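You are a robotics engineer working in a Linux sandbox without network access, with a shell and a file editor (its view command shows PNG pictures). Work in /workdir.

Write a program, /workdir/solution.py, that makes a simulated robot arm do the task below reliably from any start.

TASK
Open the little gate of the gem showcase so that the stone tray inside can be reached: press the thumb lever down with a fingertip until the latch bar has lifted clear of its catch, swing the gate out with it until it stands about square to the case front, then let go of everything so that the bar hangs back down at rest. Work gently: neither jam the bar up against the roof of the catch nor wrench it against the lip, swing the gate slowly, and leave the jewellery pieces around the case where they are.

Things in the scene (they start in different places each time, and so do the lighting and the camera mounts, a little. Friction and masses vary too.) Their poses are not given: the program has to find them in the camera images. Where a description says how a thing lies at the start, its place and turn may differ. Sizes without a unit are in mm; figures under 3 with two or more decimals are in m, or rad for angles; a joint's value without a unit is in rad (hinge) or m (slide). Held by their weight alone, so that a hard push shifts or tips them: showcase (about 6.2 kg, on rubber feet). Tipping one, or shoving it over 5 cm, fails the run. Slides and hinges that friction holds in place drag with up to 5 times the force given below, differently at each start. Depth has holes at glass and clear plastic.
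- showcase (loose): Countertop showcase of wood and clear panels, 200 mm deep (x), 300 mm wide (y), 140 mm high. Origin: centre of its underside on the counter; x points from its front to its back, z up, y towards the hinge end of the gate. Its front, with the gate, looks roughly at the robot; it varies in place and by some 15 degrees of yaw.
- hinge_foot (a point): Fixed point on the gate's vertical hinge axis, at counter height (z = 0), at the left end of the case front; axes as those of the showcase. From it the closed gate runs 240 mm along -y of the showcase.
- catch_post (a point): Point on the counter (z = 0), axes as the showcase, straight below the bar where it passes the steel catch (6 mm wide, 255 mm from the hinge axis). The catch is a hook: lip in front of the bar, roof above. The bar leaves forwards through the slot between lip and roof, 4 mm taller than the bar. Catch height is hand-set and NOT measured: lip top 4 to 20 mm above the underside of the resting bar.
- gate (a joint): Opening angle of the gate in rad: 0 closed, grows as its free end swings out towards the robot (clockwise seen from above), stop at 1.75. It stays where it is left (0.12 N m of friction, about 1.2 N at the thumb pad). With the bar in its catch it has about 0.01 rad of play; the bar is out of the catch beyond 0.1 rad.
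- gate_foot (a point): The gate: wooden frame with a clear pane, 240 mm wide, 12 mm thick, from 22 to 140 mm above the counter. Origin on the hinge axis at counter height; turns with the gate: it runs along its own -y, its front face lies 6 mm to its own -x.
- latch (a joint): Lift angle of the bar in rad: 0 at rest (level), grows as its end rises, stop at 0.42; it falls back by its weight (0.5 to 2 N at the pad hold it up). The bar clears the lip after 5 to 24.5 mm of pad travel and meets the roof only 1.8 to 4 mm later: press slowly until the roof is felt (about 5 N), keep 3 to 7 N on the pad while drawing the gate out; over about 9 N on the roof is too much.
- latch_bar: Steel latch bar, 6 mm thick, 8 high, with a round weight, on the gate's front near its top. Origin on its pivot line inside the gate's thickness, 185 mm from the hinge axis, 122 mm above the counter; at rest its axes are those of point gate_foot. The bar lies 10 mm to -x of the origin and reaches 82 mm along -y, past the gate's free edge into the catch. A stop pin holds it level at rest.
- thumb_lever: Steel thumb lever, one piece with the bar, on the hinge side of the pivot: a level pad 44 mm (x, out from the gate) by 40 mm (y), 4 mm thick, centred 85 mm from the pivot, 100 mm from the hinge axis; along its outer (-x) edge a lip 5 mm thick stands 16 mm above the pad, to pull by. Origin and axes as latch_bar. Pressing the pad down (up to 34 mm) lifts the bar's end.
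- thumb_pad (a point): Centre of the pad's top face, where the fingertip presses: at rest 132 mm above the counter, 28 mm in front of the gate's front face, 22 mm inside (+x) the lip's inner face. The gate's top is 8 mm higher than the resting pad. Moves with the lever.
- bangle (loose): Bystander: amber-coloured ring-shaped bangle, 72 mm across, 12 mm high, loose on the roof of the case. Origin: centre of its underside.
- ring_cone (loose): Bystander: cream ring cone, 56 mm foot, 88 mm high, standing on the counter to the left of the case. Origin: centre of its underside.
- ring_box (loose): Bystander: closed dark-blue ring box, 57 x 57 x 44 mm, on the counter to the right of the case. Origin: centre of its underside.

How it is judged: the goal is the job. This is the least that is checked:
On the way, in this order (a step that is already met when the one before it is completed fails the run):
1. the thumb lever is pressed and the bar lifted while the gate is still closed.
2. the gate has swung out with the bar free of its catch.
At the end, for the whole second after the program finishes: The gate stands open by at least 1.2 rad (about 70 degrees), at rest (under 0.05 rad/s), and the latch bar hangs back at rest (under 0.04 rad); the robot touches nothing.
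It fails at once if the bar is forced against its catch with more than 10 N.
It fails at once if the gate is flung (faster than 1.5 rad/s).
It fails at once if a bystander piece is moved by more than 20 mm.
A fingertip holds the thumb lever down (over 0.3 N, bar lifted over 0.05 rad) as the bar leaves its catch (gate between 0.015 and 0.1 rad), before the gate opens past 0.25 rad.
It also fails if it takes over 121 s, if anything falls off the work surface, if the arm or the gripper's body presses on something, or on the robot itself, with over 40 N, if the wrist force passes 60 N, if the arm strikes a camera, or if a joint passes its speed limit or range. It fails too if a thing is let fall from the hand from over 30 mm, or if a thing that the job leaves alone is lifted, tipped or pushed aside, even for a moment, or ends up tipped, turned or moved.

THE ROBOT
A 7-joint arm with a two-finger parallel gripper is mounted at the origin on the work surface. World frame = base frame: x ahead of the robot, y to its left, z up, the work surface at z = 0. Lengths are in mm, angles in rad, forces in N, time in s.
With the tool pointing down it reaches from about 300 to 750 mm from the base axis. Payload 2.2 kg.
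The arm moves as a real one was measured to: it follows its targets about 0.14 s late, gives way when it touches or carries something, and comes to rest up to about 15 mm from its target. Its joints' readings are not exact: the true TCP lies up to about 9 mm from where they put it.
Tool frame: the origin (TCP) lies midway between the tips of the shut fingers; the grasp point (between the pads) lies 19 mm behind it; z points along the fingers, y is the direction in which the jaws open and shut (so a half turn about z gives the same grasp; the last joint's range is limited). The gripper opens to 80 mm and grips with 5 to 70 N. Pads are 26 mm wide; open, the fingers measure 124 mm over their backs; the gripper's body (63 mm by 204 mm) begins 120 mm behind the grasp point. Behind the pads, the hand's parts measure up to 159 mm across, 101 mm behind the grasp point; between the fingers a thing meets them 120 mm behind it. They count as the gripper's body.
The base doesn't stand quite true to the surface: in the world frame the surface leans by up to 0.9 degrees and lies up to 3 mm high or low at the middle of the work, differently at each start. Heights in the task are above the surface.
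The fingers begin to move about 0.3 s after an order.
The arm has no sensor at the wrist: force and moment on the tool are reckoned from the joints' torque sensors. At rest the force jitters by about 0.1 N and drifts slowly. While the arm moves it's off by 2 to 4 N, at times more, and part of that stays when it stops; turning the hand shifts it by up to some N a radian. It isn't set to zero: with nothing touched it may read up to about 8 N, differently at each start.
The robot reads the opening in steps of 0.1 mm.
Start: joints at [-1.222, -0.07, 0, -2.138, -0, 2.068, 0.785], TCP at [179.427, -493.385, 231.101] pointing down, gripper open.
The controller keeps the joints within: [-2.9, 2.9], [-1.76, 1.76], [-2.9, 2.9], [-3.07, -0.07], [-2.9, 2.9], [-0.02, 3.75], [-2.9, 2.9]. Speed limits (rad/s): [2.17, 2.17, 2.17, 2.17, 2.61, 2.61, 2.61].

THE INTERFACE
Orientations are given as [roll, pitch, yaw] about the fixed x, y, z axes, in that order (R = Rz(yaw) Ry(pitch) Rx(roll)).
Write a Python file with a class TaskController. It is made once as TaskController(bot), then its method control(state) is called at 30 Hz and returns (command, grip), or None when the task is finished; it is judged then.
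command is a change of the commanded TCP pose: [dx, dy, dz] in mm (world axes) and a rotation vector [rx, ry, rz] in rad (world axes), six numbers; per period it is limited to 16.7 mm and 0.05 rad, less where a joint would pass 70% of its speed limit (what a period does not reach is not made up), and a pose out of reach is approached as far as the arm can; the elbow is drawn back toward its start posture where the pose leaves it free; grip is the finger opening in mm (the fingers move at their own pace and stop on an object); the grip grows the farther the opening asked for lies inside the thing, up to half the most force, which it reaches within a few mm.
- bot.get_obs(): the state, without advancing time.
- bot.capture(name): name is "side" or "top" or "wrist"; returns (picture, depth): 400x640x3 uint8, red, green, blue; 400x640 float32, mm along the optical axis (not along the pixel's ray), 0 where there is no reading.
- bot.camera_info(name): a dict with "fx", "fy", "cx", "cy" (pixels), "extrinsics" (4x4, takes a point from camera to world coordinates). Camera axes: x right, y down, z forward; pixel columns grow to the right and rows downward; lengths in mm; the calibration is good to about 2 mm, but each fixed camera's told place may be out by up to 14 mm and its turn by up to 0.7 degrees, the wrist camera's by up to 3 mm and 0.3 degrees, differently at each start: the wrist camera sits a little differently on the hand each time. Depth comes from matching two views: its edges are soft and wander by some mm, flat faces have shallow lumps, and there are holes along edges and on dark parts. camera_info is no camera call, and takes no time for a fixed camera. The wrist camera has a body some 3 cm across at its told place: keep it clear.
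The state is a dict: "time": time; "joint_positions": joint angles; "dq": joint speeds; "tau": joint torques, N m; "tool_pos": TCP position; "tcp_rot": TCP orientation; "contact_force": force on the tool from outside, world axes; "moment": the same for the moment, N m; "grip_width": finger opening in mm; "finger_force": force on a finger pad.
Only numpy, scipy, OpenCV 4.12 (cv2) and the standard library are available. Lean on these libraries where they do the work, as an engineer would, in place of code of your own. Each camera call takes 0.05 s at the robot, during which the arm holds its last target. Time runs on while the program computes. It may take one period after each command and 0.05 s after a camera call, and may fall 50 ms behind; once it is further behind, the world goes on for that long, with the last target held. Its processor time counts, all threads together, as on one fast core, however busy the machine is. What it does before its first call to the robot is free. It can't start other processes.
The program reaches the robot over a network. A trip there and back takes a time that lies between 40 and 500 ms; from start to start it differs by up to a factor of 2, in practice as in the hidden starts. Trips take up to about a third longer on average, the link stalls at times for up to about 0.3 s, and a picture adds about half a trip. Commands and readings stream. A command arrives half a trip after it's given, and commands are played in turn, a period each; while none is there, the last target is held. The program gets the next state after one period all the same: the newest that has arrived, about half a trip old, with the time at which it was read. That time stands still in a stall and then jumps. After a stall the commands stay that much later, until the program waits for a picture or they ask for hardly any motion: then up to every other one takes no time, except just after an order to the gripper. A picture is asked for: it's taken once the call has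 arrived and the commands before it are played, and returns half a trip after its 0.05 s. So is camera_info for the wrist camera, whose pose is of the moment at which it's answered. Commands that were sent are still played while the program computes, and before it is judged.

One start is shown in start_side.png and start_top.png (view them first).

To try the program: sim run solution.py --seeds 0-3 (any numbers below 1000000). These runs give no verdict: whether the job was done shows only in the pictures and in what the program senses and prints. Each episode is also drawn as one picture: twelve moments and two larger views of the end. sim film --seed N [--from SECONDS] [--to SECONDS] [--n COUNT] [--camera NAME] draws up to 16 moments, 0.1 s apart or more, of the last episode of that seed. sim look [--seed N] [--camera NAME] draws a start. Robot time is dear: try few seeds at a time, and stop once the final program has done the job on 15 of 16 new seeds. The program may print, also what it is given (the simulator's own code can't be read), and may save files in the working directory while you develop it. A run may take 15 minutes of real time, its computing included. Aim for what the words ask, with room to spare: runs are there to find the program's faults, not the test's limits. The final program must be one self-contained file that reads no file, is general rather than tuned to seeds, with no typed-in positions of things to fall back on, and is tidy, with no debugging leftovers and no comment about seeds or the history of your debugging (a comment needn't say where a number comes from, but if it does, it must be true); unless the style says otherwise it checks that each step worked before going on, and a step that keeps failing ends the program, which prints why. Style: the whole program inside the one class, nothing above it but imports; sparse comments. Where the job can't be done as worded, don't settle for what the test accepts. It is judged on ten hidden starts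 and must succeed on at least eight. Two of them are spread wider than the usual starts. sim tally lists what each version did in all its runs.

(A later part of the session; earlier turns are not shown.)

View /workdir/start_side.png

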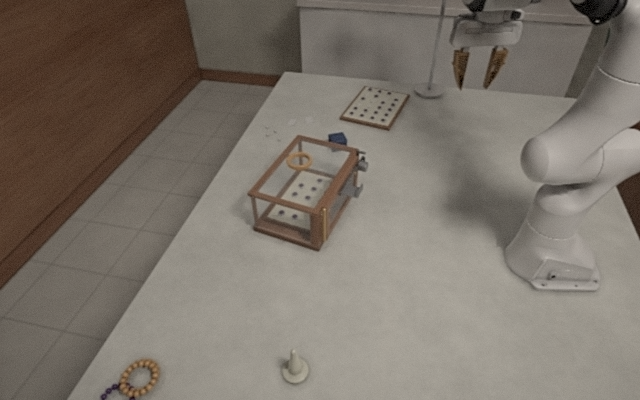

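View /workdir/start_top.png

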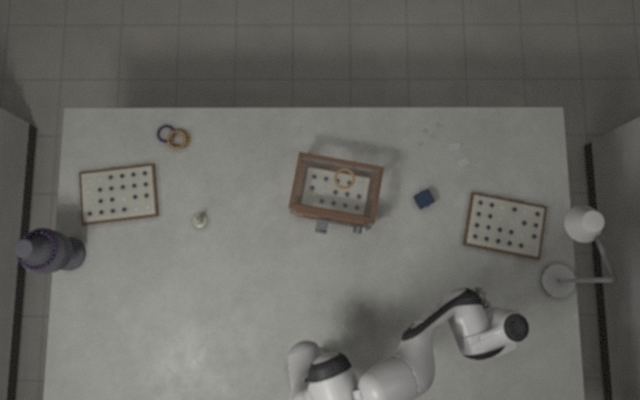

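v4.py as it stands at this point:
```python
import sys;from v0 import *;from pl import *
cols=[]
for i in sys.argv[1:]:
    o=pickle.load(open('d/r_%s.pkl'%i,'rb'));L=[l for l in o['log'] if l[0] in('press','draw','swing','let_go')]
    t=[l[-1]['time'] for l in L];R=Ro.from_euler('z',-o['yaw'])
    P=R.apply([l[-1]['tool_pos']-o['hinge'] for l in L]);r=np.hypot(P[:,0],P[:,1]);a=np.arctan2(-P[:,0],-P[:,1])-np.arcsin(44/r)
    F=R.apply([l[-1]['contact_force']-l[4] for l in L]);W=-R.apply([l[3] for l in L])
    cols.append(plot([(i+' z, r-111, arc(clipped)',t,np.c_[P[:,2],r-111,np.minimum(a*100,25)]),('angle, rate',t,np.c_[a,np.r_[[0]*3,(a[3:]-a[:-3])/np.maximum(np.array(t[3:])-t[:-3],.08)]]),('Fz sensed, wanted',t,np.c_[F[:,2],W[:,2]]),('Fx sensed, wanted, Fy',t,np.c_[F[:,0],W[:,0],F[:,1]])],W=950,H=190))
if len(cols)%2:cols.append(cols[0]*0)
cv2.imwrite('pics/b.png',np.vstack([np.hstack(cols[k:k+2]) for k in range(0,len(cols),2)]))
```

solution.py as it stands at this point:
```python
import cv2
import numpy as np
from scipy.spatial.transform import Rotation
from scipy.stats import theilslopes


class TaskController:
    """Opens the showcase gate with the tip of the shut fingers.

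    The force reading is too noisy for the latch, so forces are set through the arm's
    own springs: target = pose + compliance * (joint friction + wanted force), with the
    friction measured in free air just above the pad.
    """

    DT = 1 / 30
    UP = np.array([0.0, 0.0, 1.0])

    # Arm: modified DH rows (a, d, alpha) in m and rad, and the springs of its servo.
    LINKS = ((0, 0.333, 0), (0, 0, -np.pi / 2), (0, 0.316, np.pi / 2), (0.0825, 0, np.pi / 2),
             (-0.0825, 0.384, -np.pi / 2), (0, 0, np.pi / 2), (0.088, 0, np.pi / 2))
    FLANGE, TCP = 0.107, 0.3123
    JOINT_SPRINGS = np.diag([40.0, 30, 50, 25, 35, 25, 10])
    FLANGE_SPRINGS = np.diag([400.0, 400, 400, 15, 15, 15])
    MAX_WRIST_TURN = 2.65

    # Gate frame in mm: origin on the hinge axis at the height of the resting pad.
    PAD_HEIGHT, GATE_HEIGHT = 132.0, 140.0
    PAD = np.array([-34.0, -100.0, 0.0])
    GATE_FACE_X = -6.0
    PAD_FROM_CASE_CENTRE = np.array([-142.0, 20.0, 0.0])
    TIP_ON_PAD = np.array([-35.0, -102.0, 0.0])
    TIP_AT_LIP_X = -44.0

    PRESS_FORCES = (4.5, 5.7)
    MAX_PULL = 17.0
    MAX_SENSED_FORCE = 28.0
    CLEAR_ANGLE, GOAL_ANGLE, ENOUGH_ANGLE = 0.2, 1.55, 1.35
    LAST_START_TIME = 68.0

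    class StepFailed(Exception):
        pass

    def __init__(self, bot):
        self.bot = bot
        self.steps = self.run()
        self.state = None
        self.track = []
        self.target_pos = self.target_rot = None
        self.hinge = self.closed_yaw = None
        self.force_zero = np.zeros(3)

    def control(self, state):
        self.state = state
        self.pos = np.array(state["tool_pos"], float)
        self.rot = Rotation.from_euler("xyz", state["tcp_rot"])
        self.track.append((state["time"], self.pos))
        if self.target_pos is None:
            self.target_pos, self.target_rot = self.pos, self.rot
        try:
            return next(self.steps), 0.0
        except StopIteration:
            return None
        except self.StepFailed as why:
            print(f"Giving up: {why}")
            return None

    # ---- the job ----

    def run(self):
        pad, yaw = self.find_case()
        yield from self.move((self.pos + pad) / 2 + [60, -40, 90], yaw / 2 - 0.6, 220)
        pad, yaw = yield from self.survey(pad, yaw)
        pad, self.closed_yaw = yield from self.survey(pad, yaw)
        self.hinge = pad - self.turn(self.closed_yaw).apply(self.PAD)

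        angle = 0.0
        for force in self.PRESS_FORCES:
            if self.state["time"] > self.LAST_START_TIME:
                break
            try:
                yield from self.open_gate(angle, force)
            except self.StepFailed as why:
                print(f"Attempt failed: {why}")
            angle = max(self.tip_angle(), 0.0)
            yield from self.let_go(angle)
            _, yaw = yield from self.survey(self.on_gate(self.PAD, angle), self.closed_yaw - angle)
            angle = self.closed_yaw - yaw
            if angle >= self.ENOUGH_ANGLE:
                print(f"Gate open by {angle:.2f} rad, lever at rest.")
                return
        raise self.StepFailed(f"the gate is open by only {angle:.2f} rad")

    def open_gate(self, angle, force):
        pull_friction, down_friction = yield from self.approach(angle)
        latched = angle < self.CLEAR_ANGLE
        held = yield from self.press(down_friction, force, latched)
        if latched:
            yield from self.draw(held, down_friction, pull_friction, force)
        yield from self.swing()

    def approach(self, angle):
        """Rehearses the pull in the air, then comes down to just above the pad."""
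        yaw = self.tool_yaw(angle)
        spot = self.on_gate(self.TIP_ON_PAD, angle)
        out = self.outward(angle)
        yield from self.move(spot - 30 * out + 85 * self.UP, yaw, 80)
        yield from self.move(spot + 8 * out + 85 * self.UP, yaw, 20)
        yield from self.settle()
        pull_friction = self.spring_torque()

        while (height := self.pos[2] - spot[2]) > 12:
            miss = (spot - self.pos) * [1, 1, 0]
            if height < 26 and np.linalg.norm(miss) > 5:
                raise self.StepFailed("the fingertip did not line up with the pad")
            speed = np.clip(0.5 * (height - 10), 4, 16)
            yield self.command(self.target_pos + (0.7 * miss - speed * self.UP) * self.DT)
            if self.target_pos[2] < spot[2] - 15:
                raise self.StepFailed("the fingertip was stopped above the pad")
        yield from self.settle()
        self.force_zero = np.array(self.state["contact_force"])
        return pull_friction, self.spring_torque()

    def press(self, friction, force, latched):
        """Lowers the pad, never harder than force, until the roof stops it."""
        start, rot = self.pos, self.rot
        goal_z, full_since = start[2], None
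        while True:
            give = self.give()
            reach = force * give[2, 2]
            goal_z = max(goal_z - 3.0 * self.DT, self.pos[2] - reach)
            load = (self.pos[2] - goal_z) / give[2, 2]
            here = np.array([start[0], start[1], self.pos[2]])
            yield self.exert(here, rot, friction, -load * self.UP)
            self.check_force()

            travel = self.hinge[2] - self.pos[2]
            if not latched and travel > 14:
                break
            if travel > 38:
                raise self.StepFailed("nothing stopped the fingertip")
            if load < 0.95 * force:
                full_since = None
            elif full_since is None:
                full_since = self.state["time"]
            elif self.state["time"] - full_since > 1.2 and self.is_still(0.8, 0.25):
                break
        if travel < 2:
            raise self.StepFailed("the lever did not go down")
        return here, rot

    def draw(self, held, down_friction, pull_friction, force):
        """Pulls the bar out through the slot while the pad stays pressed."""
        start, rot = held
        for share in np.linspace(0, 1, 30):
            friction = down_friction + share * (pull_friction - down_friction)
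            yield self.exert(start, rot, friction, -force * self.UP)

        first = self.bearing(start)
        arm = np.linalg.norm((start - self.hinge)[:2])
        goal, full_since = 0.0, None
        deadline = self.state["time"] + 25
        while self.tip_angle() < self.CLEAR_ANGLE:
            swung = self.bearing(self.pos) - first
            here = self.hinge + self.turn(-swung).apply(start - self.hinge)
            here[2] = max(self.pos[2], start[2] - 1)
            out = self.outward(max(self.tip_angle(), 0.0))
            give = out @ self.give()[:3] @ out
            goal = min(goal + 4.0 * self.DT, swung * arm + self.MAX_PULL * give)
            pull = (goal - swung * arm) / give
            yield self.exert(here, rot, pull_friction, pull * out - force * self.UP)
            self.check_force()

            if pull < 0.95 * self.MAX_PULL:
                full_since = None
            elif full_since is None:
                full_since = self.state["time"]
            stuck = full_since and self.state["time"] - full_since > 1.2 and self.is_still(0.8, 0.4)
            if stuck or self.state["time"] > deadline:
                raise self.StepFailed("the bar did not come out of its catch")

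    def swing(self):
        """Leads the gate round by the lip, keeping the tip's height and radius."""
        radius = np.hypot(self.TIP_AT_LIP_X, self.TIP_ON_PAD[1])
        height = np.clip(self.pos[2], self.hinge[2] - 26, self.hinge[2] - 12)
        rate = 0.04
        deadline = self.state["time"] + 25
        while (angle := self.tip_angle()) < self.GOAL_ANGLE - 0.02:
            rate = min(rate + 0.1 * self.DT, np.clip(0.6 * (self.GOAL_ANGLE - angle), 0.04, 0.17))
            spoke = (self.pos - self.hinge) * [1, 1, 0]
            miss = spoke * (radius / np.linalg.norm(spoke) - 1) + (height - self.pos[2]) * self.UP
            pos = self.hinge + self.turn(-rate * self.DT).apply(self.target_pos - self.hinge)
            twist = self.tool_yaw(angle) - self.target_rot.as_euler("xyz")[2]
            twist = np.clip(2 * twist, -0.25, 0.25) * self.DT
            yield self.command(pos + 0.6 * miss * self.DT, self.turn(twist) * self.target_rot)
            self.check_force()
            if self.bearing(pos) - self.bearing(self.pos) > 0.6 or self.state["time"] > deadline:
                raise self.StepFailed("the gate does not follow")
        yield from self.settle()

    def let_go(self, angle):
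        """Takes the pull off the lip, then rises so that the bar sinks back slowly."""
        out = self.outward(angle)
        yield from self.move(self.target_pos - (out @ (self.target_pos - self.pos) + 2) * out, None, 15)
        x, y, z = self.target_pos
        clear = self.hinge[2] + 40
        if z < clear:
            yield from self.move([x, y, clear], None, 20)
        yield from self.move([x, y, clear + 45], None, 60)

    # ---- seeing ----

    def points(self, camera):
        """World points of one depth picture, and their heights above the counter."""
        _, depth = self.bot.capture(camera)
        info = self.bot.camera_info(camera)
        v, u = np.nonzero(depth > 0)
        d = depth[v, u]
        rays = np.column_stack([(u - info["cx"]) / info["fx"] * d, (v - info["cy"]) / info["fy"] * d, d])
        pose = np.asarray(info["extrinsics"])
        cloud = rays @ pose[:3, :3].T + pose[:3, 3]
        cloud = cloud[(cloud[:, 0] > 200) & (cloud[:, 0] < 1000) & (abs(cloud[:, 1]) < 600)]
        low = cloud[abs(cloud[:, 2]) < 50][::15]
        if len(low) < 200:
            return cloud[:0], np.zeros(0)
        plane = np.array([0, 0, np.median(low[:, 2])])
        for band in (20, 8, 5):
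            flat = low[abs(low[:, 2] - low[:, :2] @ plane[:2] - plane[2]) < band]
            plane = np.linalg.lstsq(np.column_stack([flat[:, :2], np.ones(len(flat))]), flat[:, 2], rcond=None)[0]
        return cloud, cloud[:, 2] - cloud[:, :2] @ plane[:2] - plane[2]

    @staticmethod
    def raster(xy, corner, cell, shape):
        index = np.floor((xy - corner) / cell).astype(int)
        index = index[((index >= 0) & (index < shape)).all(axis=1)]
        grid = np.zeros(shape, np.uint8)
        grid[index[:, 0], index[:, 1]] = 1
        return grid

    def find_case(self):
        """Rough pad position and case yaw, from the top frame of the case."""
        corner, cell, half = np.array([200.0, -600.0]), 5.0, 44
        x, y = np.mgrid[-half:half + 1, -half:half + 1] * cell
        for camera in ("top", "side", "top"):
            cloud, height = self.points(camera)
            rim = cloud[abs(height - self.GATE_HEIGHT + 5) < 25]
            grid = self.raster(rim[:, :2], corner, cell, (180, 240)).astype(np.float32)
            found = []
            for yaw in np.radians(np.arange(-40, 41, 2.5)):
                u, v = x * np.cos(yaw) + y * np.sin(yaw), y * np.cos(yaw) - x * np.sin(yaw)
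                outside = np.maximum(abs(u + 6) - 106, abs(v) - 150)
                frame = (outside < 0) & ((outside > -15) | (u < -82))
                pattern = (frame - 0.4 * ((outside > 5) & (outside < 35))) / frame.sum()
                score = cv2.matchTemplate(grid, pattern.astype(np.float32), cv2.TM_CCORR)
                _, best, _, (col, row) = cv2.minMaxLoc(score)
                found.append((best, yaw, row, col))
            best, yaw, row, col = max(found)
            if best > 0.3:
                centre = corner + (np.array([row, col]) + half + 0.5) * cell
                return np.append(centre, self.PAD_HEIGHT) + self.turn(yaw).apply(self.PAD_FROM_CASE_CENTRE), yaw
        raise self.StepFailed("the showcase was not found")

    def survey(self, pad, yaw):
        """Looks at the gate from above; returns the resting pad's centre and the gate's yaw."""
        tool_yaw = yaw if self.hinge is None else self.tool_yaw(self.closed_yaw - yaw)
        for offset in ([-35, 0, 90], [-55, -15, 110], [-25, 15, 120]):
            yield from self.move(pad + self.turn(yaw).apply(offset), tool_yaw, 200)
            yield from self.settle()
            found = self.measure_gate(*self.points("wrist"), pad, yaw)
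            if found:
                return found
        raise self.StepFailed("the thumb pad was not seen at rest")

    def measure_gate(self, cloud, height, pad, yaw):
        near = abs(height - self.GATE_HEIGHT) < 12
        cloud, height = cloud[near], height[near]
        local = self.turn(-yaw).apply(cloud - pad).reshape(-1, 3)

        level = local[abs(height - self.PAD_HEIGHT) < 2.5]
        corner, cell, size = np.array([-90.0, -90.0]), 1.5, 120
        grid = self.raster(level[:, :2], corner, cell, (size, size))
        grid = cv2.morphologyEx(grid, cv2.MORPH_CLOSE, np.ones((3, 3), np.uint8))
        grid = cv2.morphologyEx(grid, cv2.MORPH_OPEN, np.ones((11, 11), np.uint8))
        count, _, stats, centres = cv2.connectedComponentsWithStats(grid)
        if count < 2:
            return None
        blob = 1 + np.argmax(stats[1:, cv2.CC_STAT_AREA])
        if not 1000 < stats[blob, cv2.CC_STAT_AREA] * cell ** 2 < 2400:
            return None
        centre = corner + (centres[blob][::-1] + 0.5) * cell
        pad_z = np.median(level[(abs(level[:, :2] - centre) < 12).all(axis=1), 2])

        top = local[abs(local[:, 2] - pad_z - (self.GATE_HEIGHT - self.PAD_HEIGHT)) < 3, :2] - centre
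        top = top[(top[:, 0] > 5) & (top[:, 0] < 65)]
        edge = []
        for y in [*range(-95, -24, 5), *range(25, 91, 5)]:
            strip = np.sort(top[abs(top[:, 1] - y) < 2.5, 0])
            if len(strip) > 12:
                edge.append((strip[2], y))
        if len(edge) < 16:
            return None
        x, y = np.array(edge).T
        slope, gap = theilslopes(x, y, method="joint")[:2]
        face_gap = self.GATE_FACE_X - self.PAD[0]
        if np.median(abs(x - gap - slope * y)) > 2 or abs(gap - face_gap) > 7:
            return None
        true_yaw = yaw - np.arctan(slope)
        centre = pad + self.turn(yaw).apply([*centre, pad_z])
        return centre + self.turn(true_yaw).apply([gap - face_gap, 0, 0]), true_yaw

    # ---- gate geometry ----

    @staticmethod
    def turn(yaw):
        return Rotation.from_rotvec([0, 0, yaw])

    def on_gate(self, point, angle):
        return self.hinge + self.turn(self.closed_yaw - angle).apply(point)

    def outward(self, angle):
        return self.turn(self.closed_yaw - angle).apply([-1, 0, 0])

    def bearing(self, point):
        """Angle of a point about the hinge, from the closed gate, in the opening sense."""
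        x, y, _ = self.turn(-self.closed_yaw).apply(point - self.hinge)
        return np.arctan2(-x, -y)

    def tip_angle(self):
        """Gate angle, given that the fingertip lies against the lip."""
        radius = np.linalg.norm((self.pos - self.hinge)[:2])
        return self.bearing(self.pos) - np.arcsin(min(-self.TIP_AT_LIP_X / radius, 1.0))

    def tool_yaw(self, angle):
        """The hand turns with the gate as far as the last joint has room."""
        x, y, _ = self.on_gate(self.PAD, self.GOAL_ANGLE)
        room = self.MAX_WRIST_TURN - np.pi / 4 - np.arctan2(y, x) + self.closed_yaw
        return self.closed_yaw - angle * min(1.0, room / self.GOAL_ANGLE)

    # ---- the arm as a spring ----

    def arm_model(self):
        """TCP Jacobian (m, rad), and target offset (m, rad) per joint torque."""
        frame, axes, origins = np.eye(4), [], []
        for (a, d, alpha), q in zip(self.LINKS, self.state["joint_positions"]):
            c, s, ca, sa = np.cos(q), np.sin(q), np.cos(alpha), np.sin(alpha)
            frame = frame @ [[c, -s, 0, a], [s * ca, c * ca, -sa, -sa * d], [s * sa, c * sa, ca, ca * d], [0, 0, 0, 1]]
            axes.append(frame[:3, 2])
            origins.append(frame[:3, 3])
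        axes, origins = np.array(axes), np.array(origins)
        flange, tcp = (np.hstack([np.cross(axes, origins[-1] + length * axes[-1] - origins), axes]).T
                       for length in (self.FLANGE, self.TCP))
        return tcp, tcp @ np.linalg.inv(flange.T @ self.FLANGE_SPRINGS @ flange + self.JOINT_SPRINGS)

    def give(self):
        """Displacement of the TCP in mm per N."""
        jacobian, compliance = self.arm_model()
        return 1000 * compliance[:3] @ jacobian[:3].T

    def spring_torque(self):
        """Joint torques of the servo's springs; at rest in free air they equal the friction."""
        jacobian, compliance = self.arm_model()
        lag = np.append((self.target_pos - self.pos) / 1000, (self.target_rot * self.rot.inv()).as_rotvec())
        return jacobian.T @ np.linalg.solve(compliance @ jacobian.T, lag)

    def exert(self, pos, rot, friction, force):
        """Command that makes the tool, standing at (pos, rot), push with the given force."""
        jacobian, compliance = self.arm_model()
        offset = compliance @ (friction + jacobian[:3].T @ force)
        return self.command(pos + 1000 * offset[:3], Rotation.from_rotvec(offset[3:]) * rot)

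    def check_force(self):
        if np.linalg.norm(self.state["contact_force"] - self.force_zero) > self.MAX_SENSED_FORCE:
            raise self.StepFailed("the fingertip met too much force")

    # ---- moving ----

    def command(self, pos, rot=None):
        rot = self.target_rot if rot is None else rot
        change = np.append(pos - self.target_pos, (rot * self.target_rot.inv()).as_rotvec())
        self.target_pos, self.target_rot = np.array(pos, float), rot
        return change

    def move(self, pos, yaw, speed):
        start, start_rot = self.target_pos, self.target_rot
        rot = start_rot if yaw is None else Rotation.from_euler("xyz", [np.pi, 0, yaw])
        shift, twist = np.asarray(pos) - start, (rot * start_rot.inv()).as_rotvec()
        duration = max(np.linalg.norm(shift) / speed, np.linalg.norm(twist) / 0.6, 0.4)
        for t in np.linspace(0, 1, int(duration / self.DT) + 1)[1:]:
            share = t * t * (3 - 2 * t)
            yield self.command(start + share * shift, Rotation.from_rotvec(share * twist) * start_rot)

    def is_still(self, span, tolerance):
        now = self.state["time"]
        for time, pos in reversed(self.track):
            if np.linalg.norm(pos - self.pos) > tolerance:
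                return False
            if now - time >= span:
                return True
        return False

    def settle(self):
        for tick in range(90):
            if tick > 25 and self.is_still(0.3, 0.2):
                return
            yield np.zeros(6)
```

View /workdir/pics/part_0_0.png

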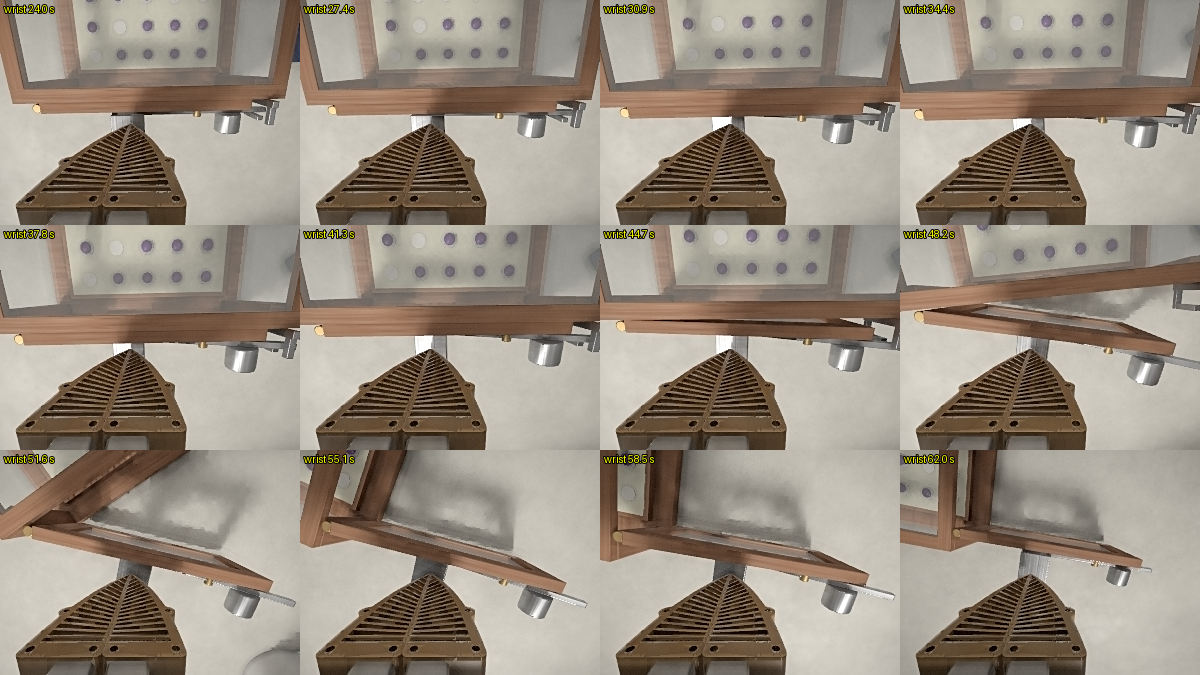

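```bash
cd /workdir; sed -i 's/goal_z - 3.0 \* self.DT/goal_z - 3.5 * self.DT/; s/goal + 4.0 \* self.DT/goal + 5.5 * self.DT/; s/LAST_START_TIME = 68.0/LAST_START_TIME = 66.0/' solution.py; cat solution.py tail.py > dev.py; sim run dev.py --seeds 2-7 | tee out.txt; python3 v4.py $(awk '$1=="id"{print $2}' out.txt)
```

View /workdir/pics/b.png

```text
seed 2: ran (61.5 s, 0.11 s of it while the program computed)
  peaks (forces smoothed over 0.04 s; joint_speed as a share of its limit): {'wrist_N': 8.97, 'joint_speed': 0.21}
  printed:
    coarse [504. -10. 132.] 0.087 t 0.3417
    survey 1.7-4.6 [493.2 -18.8 134.3] 0.086
    survey 4.6-6.7 [493.1 -19.6 134.4] 0.093
    approach 6.7-18.6 tip [ -35.  -102.    10.3] ang -0.09 pull [ 0.15 -2.65  0.28 -0.41 -0.71  0.06  0.17] down [ 0.21  0.18  0.28 -0.48 -0.79  0.39  0.23]
    press 18.6-30.9 tip [ -35.6 -101.6  -20.8] ang -0.08 
    draw 30.9-40.7 tip [-44.  -98.6 -26.7] ang 0.20 
    swing 40.7-52.2 tip [ -44.  -105.3  -23.9] ang 1.57 
    let_go 52.2-57.4 tip [ -44.  -108.8   48. ] ang 1.57 
    survey 57.4-59.3 [413.  106.3 135.3] -1.444
    Gate open by 1.54 rad, lever at rest.
    id 137155
seed 3: ran (56.52 s, 0.06 s of it while the program computed)
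  peaks (forces smoothed over 0.04 s; joint_speed as a share of its limit): {'wrist_N': 8.18, 'joint_speed': 0.23}
  printed:
    coarse [470.  30. 132.] 0.262 t 0.2583
    survey 1.6-4.4 [472.6  46.5 129.5] 0.254
    survey 4.4-6.7 [472.6  45.7 129.8] 0.253
    approach 6.7-18.6 tip [ -35.  -102.    10.2] ang -0.09 pull [ 0.21 -2.62  0.37 -0.43 -0.67 -0.04  0.18] down [ 0.27  0.2   0.4  -0.51 -0.74  0.39  0.33]
    press 18.6-27.9 tip [ -35.5 -101.3  -10.7] ang -0.09 
    draw 27.9-37.0 tip [-44.  -99.5 -15.8] ang 0.20 
    swing 37.0-48.2 tip [ -44.  -104.7  -13.8] ang 1.57 
    let_go 48.2-52.6 tip [ -44.  -104.9   52. ] ang 1.56 
    survey 52.6-54.5 [373.9 155.6 128.7] -1.290
    Gate open by 1.54 rad, lever at rest.
    id 916574
seed 4: ran (58.02 s, 0.06 s of it while the program computed)
  peaks (forces smoothed over 0.04 s; joint_speed as a share of its limit): {'wrist_N': 6.14, 'joint_speed': 0.21}
  printed:
    coarse [493.  53. 132.] -0.218 t 0.325
    survey 1.8-4.7 [512.1  50.5 134.3] -0.220
    survey 4.7-7.7 [513.2  50.  134.5] -0.224
    approach 7.7-19.7 tip [ -35.  -102.    10.1] ang -0.09 pull [ 0.25 -2.73  0.31 -0.42 -0.46  0.05  0.4 ] down [ 0.31  0.11  0.3  -0.49 -0.77  0.38  0.24]
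    press 19.7-30.9 tip [ -35.8 -102.2  -17. ] ang -0.08 
    draw 30.9-39.4 tip [ -44.  -100.7  -23.4] ang 0.20 
    swing 39.4-49.5 tip [ -44.  -104.8  -24.5] ang 1.55 
    let_go 49.5-54.2 tip [-44.  -97.8  46.2] ang 1.52 
    survey 54.2-55.8 [475.3 193.4 134.4] -1.784
    Gate open by 1.56 rad, lever at rest.
    id 3381780
seed 5: ran (59.28 s, 0.1 s of it while the program computed)
  peaks (forces smoothed over 0.04 s; joint_speed as a share of its limit): {'wrist_N': 8.91, 'joint_speed': 0.24}
  printed:
    coarse [465.  75. 132.] 0.262 t 0.3083
    survey 1.8-4.7 [474.6  75.6 135.6] 0.270
    survey 4.7-7.0 [474.2  75.  135.7] 0.260
    approach 7.0-19.0 tip [ -35.  -102.    10.2] ang -0.09 pull [ 0.23 -2.66  0.4  -0.42 -0.68 -0.05  0.25] down [ 0.29  0.17  0.42 -0.5  -0.75  0.39  0.37]
    press 19.0-28.7 tip [ -35.7 -101.2  -11.8] ang -0.08 
    draw 28.7-38.3 tip [ -44.  -100.3  -17.5] ang 0.20 
    swing 38.3-50.3 tip [ -44.  -106.6  -15.4] ang 1.57 
    let_go 50.3-54.8 tip [-44.  -97.2  46.4] ang 1.57 
    survey 54.8-57.0 [371.6 181.  136.9] -1.287
    Gate open by 1.55 rad, lever at rest.
    id 626716
seed 6: ran (61.85 s, 0.05 s of it while the program computed)
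  peaks (forces smoothed over 0.04 s; joint_speed as a share of its limit): {'wrist_N': 9.13, 'joint_speed': 0.2}
  printed:
    coarse [545.  51. 132.] 0.044 t 0.225
    survey 1.8-4.7 [556.6  53.2 138.4] 0.059
    survey 4.7-6.5 [557.9  53.2 138.6] 0.053
    approach 6.5-18.4 tip [ -35.  -102.    10.2] ang -0.09 pull [ 0.26 -2.84  0.24 -0.39 -0.19  0.34  0.37] down [ 0.32  0.    0.23 -0.45 -0.22  0.38  0.36]
    press 18.4-32.6 tip [ -35.7 -102.4  -27.5] ang -0.08 
    draw 32.6-42.4 tip [-44.  -99.  -35.2] ang 0.20 
    swing 42.4-52.7 tip [ -44.  -104.6  -26.2] ang 1.55 
    let_go 52.7-58.3 tip [ -44.  -104.5   51. ] ang 1.52 
    survey 58.3-59.9 [481.4 179.  139.5] -1.480
    Gate open by 1.53 rad, lever at rest.
    id 327825
seed 7: ran (55.88 s, 0.06 s of it while the program computed)
  peaks (forces smoothed over 0.04 s; joint_speed as a share of its limit): {'wrist_N': 7.39, 'joint_speed': 0.21}
  printed:
    coarse [496.  17. 132.] -0.175 t 0.2333
    survey 1.6-4.5 [501.3  15.4 135.7] -0.178
    survey 4.5-6.3 [501.   14.8 135.9] -0.179
    approach 6.3-17.9 tip [ -35.  -102.     9.6] ang -0.09 pull [ 0.19 -2.68  0.31 -0.42 -0.61  0.01  0.39] down [ 0.26  0.15  0.31 -0.49 -0.8   0.39  0.33]
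    press 17.9-28.5 tip [ -35.5 -101.4  -15.5] ang -0.09 
    draw 28.5-37.5 tip [-44.  -99.1 -20.9] ang 0.20 
    swing 37.5-47.6 tip [ -44.  -108.5  -23. ] ang 1.56 
    let_go 47.6-52.5 tip [ -44.  -101.    43.3] ang 1.52 
    survey 52.5-53.9 [459.6 156.1 137.1] -1.725
    Gate open by 1.55 rad, lever at rest.
    id 544830
seed 2 drawn, picture: /workdir/pics/film_14_2.png
seed 3 drawn, picture: /workdir/pics/film_14_3.png
seed 4 drawn, picture: /workdir/pics/film_14_4.png
seed 5 drawn, picture: /workdir/pics/film_14_5.png
seed 6 drawn, picture: /workdir/pics/film_14_6.png
seed 7 drawn, picture: /workdir/pics/film_14_7.png
6 run
```

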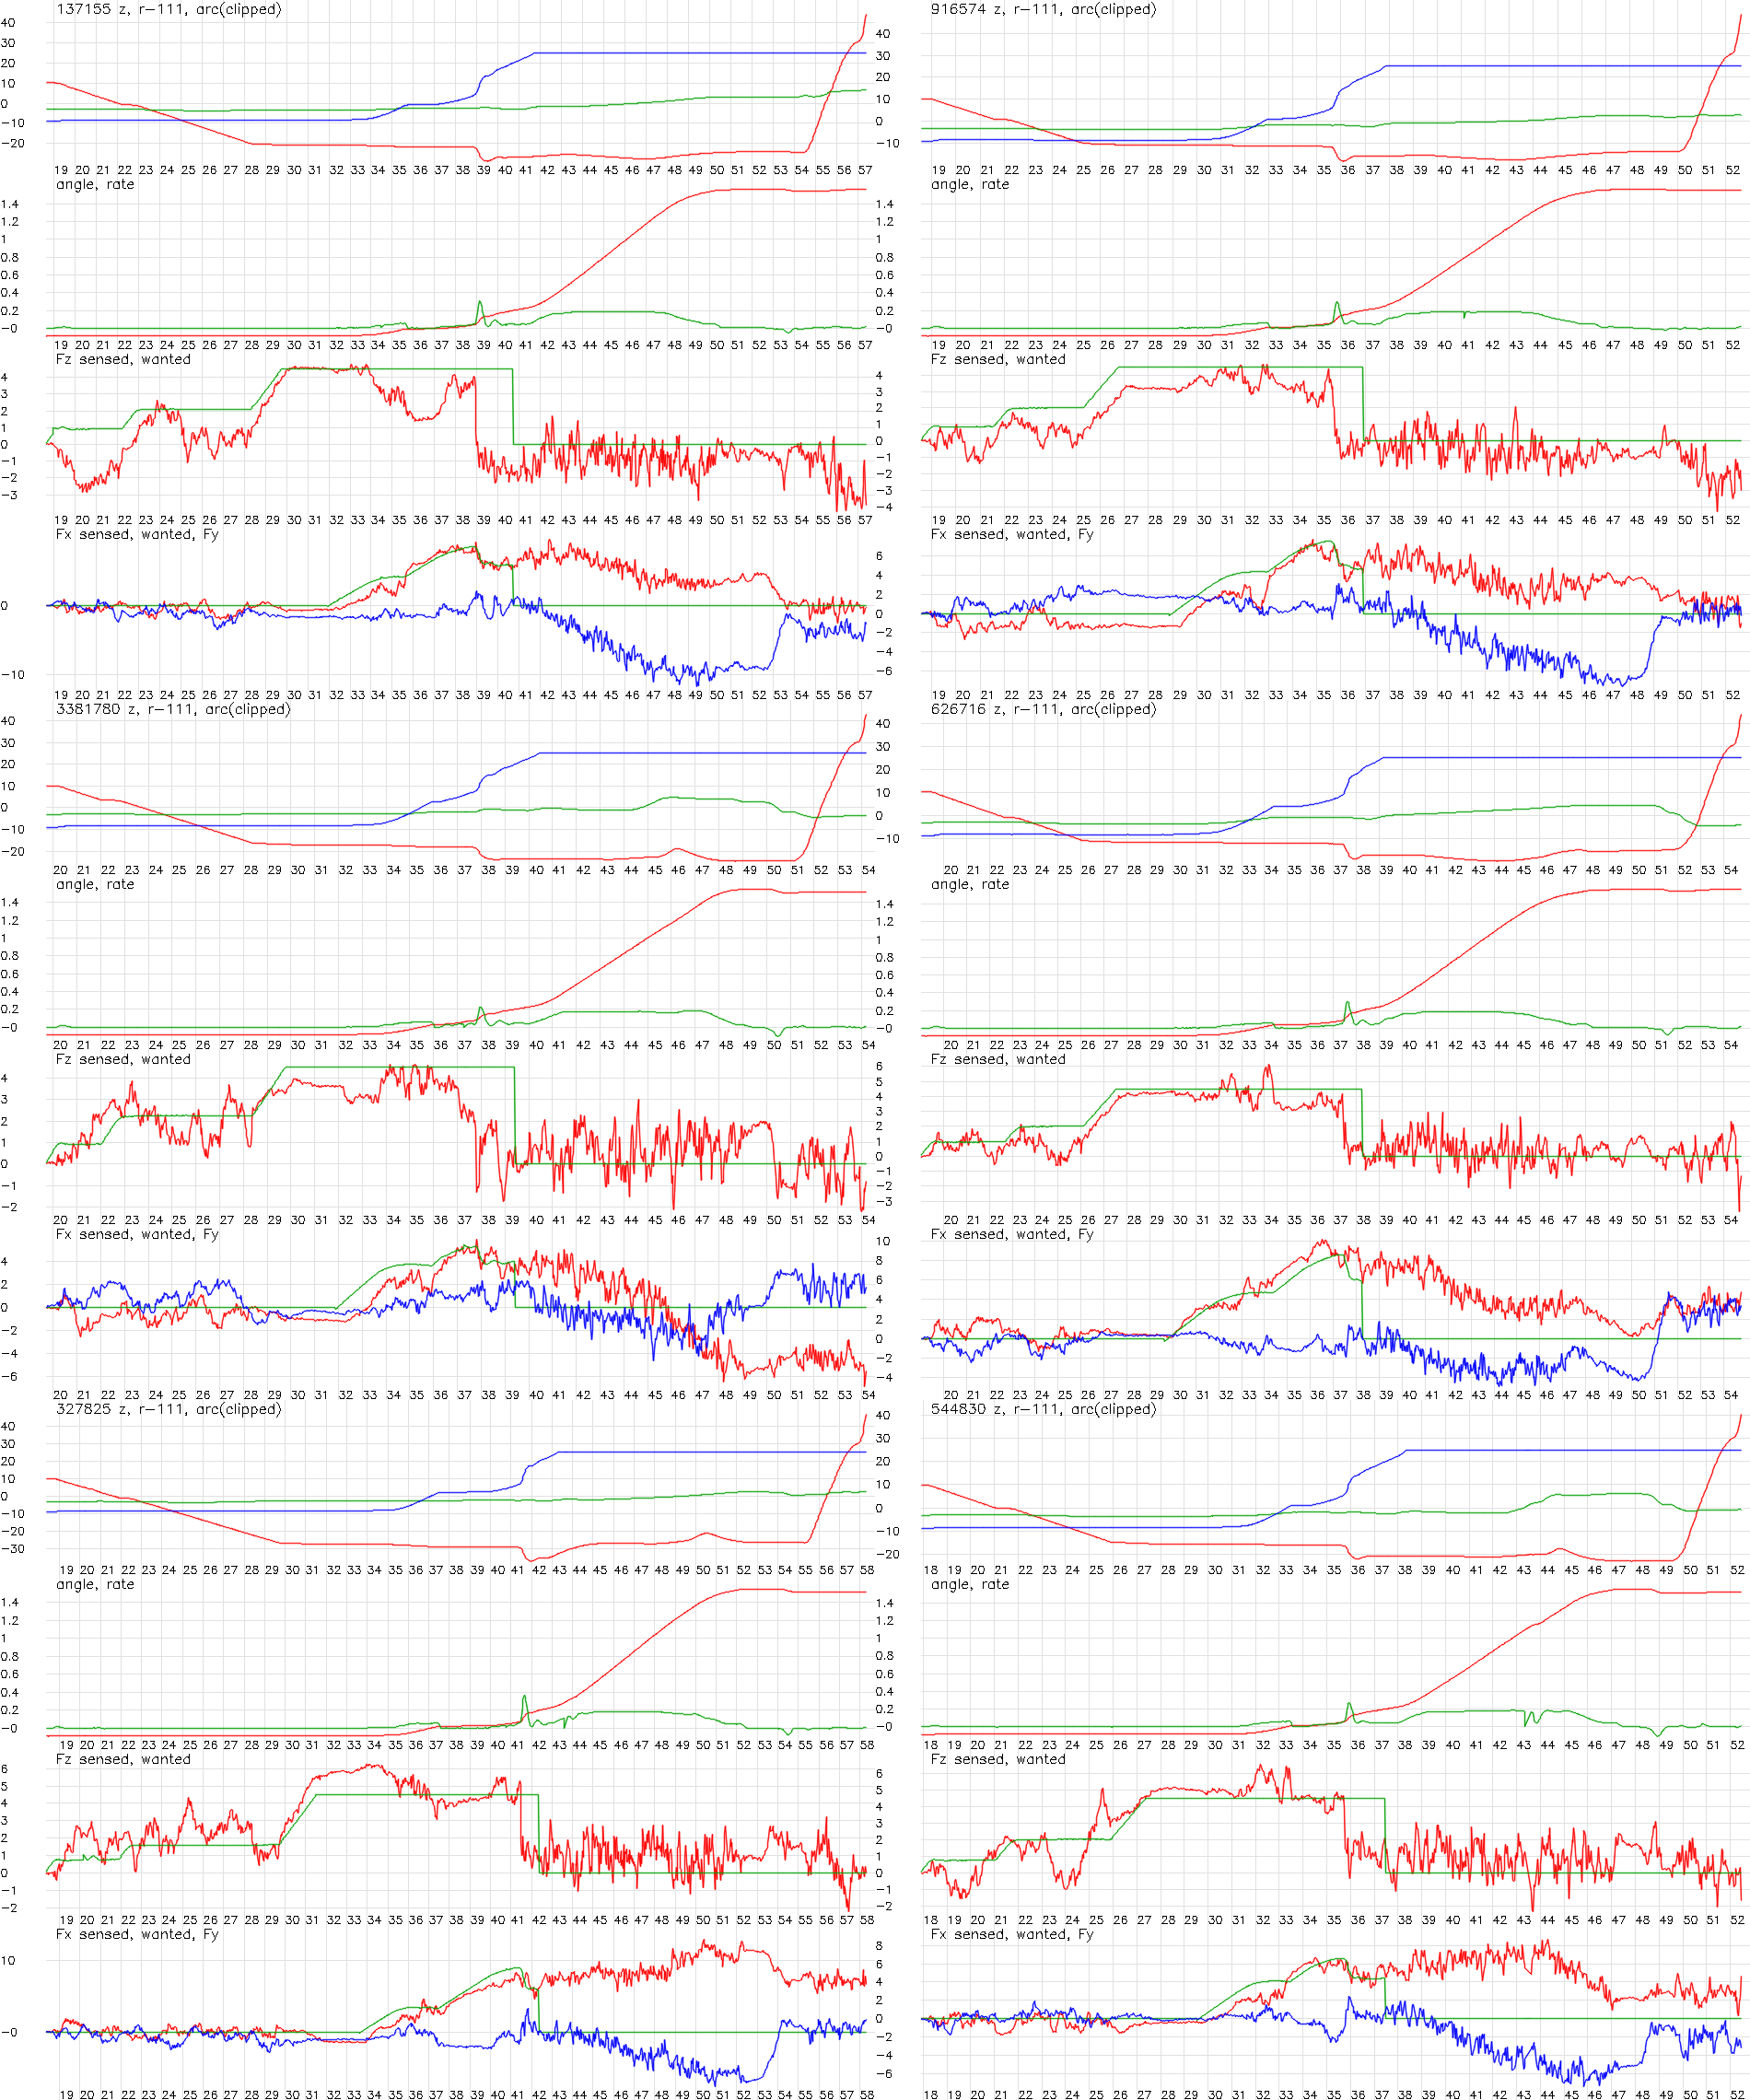

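```bash
cd /workdir; python3 - <<'E'
s=open('solution.py').read()
def rep(a,b):
    global s
    assert s.count(a)==1,a
    s=s.replace(a,b)
rep("    TIP_AT_LIP_X = -44.0\n","    TIP_AT_LIP = np.array([-44.0, -97.0, 0.0])\n")
rep("np.hypot(self.TIP_AT_LIP_X, self.TIP_ON_PAD[1])","np.linalg.norm(self.TIP_AT_LIP)")
rep("-self.TIP_AT_LIP_X / radius","-self.TIP_AT_LIP[0] / radius")
rep("""            angle = max(self.tip_angle(), 0.0)
            yield from self.let_go(angle)
""","""            yield from self.let_go()
            angle = self.find_gate_angle()
""")
rep("""    def let_go(self, angle):""","""    def let_go(self):""")
rep("""        out = self.outward(angle)
        yield from self.move(self.target_pos - (out""","""        out = self.outward(max(self.tip_angle(), 0.0))
        yield from self.move(self.target_pos - (out""")
rep("""clear + 45], None, 60)
""","""clear + 55], None, 70)
        yield from self.settle()
""")
rep('''    def survey(self''','''    def find_gate_angle(self):
        """Rough opening angle, from the top edge of the gate."""
        cloud, height = self.points("wrist")
        top = cloud[abs(height - self.GATE_HEIGHT) < 4]
        radius = np.linalg.norm((top - self.hinge)[:, :2], axis=1)
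        angles = self.bearing(top[(radius > 130) & (radius < 235)])
        angles = angles[(angles > -0.03) & (angles < 1.9)]
        return np.median(angles) if len(angles) > 100 else max(self.tip_angle(), 0.0)

    def survey(self''')
rep("apply(point - self.hinge)\n","apply(point - self.hinge).T\n")
rep("self.turn(-yaw).apply(cloud - pad).reshape(-1, 3)","self.turn(-yaw).apply(cloud - pad)")
open('solution.py','w').write(s)
E
python3 -c "
from scipy.spatial.transform import Rotation as R;import numpy as np,glob,pickle
print(R.from_rotvec([0,0,1]).apply(np.zeros((0,3))).shape)
for f in glob.glob('d/r_*'):
    Q=np.array([l[-1]['joint_positions'] for l in pickle.load(open(f,'rb'))['log']]);print(Q.min(0).round(2),Q.max(0).round(2))"
cat solution.py tail.py > f1.py; cp f1.py f2.py
cat >> f1.py <<'E'
Dev=TaskController
class TaskController(Dev):
    n=0
    def press(s,fr,force,latched):
        s.n+=1
        if s.n>1: return (yield from super().press(fr,force,latched))
        yield from s.move(s.target_pos-[0,0,15],None,4); yield from s.settle()
        return s.pos,s.rot
    def draw(s,h,a,b,force):
        return (yield from super().draw(h,a,b,force if s.n>1 else 0.5))
E
cat >> f2.py <<'E'
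Dev=TaskController
class TaskController(Dev):
    n=0
    def check_force(s):
        if s.n==0 and s.tip_angle()>0.7:
            s.n=1; raise s.StepFailed('forced')
        super().check_force()
E
sim run f1.py --seeds 6 | tee out.txt;sim run f2.py --seeds 4 | tee -a out.txt; python3 v4.py $(awk '$1=="id"{print $2}' out.txt)
```

View /workdir/pics/b.png

```text
(0, 3)
[-1.22 -0.39 -0.   -2.65 -0.    1.99  0.58] [ 0.48 -0.05  0.38 -2.14  0.14  2.41  2.6 ]
[-1.22 -0.43  0.   -2.69 -0.    1.99  0.49] [ 0.42 -0.06  0.36 -2.14  0.12  2.44  2.54]
[-1.22 -0.37 -0.   -2.64 -0.    1.99  0.62] [ 0.27  0.    0.36 -2.14  0.08  2.46  2.55]
[-1.22 -0.32  0.   -2.63 -0.    1.99  0.78] [ 0.19 -0.07  0.35 -2.14  0.12  2.43  2.69]
[-1.22 -0.29  0.   -2.51 -0.    1.99  0.78] [ 0.35  0.01  0.4  -2.14  0.11  2.41  2.69]
[-1.22 -0.21 -0.   -2.27 -0.    1.99  0.78] [ 0.36  0.2   0.42 -1.91  0.07  2.37  2.68]
[-1.22 -0.21 -0.   -2.36 -0.    1.99  0.78] [ 0.38  0.18  0.4  -1.94  0.07  2.4   2.68]
[-1.22 -0.32 -0.   -2.43 -0.    1.99  0.78] [ 0.41  0.06  0.42 -2.12  0.13  2.39  2.68]
seed 6: ran (103.24 s, 0.09 s of it while the program computed)
  peaks (forces smoothed over 0.04 s; joint_speed as a share of its limit): {'wrist_N': 16.62, 'joint_speed': 0.27}
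  printed:
    coarse [545.  51. 132.] 0.044 t 0.225
    survey 1.8-4.7 [556.6  53.2 138.4] 0.059
    survey 4.7-6.5 [557.9  53.2 138.6] 0.053
    approach 6.5-18.4 tip [ -35.  -102.    10.2] ang -0.09 pull [ 0.26 -2.84  0.24 -0.39 -0.19  0.34  0.37] down [ 0.32  0.    0.23 -0.45 -0.22  0.38  0.36]
    press 18.4-23.0 tip [ -34.9 -101.8   -3.4] ang -0.09 
    Attempt failed: the bar did not come out of its catch
    let_go 36.0-43.9 tip [-42.9 -98.5  88.3] ang -0.01 
    survey 43.9-45.8 [556.3  52.7 138.5] 0.044
    approach 45.8-57.6 tip [ -35.8 -101.7   10.6] ang -0.08 pull [ 0.42 -2.84  0.4  -0.4  -0.21  0.32  0.1 ] down [ 0.69  0.01  0.62 -0.46 -0.22  0.38  0.12]
    press 57.6-72.8 tip [ -36.5 -101.1  -28. ] ang -0.08 
    draw 72.8-82.6 tip [ -44.  -100.5  -37.2] ang 0.20 
    swing 82.6-93.1 tip [-44.  -99.7 -25.9] ang 1.55 
    let_go 93.1-99.4 tip [-44.  -90.8  88.1] ang 1.53 
    survey 99.4-101.3 [482.1 178.7 139.5] -1.472
    Gate open by 1.52 rad, lever at rest.
    id 327825
seed 6 drawn, picture: /workdir/pics/film_15_6.png
1 run
seed 4: ran (89.9 s, 0.08 s of it while the program computed)
  peaks (forces smoothed over 0.04 s; joint_speed as a share of its limit): {'wrist_N': 6.14, 'joint_speed': 0.27}
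  printed:
    coarse [493.  53. 132.] -0.218 t 0.325
    survey 1.8-4.7 [512.1  50.5 134.3] -0.220
    survey 4.7-7.7 [513.2  50.  134.5] -0.224
    approach 7.7-19.7 tip [ -35.  -102.    10.1] ang -0.09 pull [ 0.25 -2.73  0.31 -0.42 -0.46  0.05  0.4 ] down [ 0.31  0.11  0.3  -0.49 -0.77  0.38  0.24]
    press 19.7-30.9 tip [ -35.8 -102.2  -17. ] ang -0.08 
    draw 30.9-39.4 tip [ -44.  -100.7  -23.4] ang 0.20 
    Attempt failed: forced
    let_go 43.3-49.5 tip [-44.  -89.5  88. ] ang 0.65 
    survey 49.5-52.3 [464.1 115.4 134.7] -1.030
    approach 52.3-64.3 tip [-44.  -98.4  10.2] ang 0.72 pull [ 0.78 -1.72  0.87 -0.41  0.01  0.04  0.41] down [-0.3   0.19 -0.26 -0.52 -0.26  0.36  0.1 ]
    press 64.3-72.4 tip [-44.  -99.1 -14.1] ang 0.72 
    swing 72.4-80.6 tip [-44.  -96.2 -14.3] ang 1.55 
    let_go 80.6-85.5 tip [-44.  -90.6  88.1] ang 1.54 
    survey 85.5-87.7 [475.7 193.5 134.4] -1.788
    Gate open by 1.56 rad, lever at rest.
    id 3381780
seed 4 drawn, picture: /workdir/pics/film_16_4.png
1 run
```

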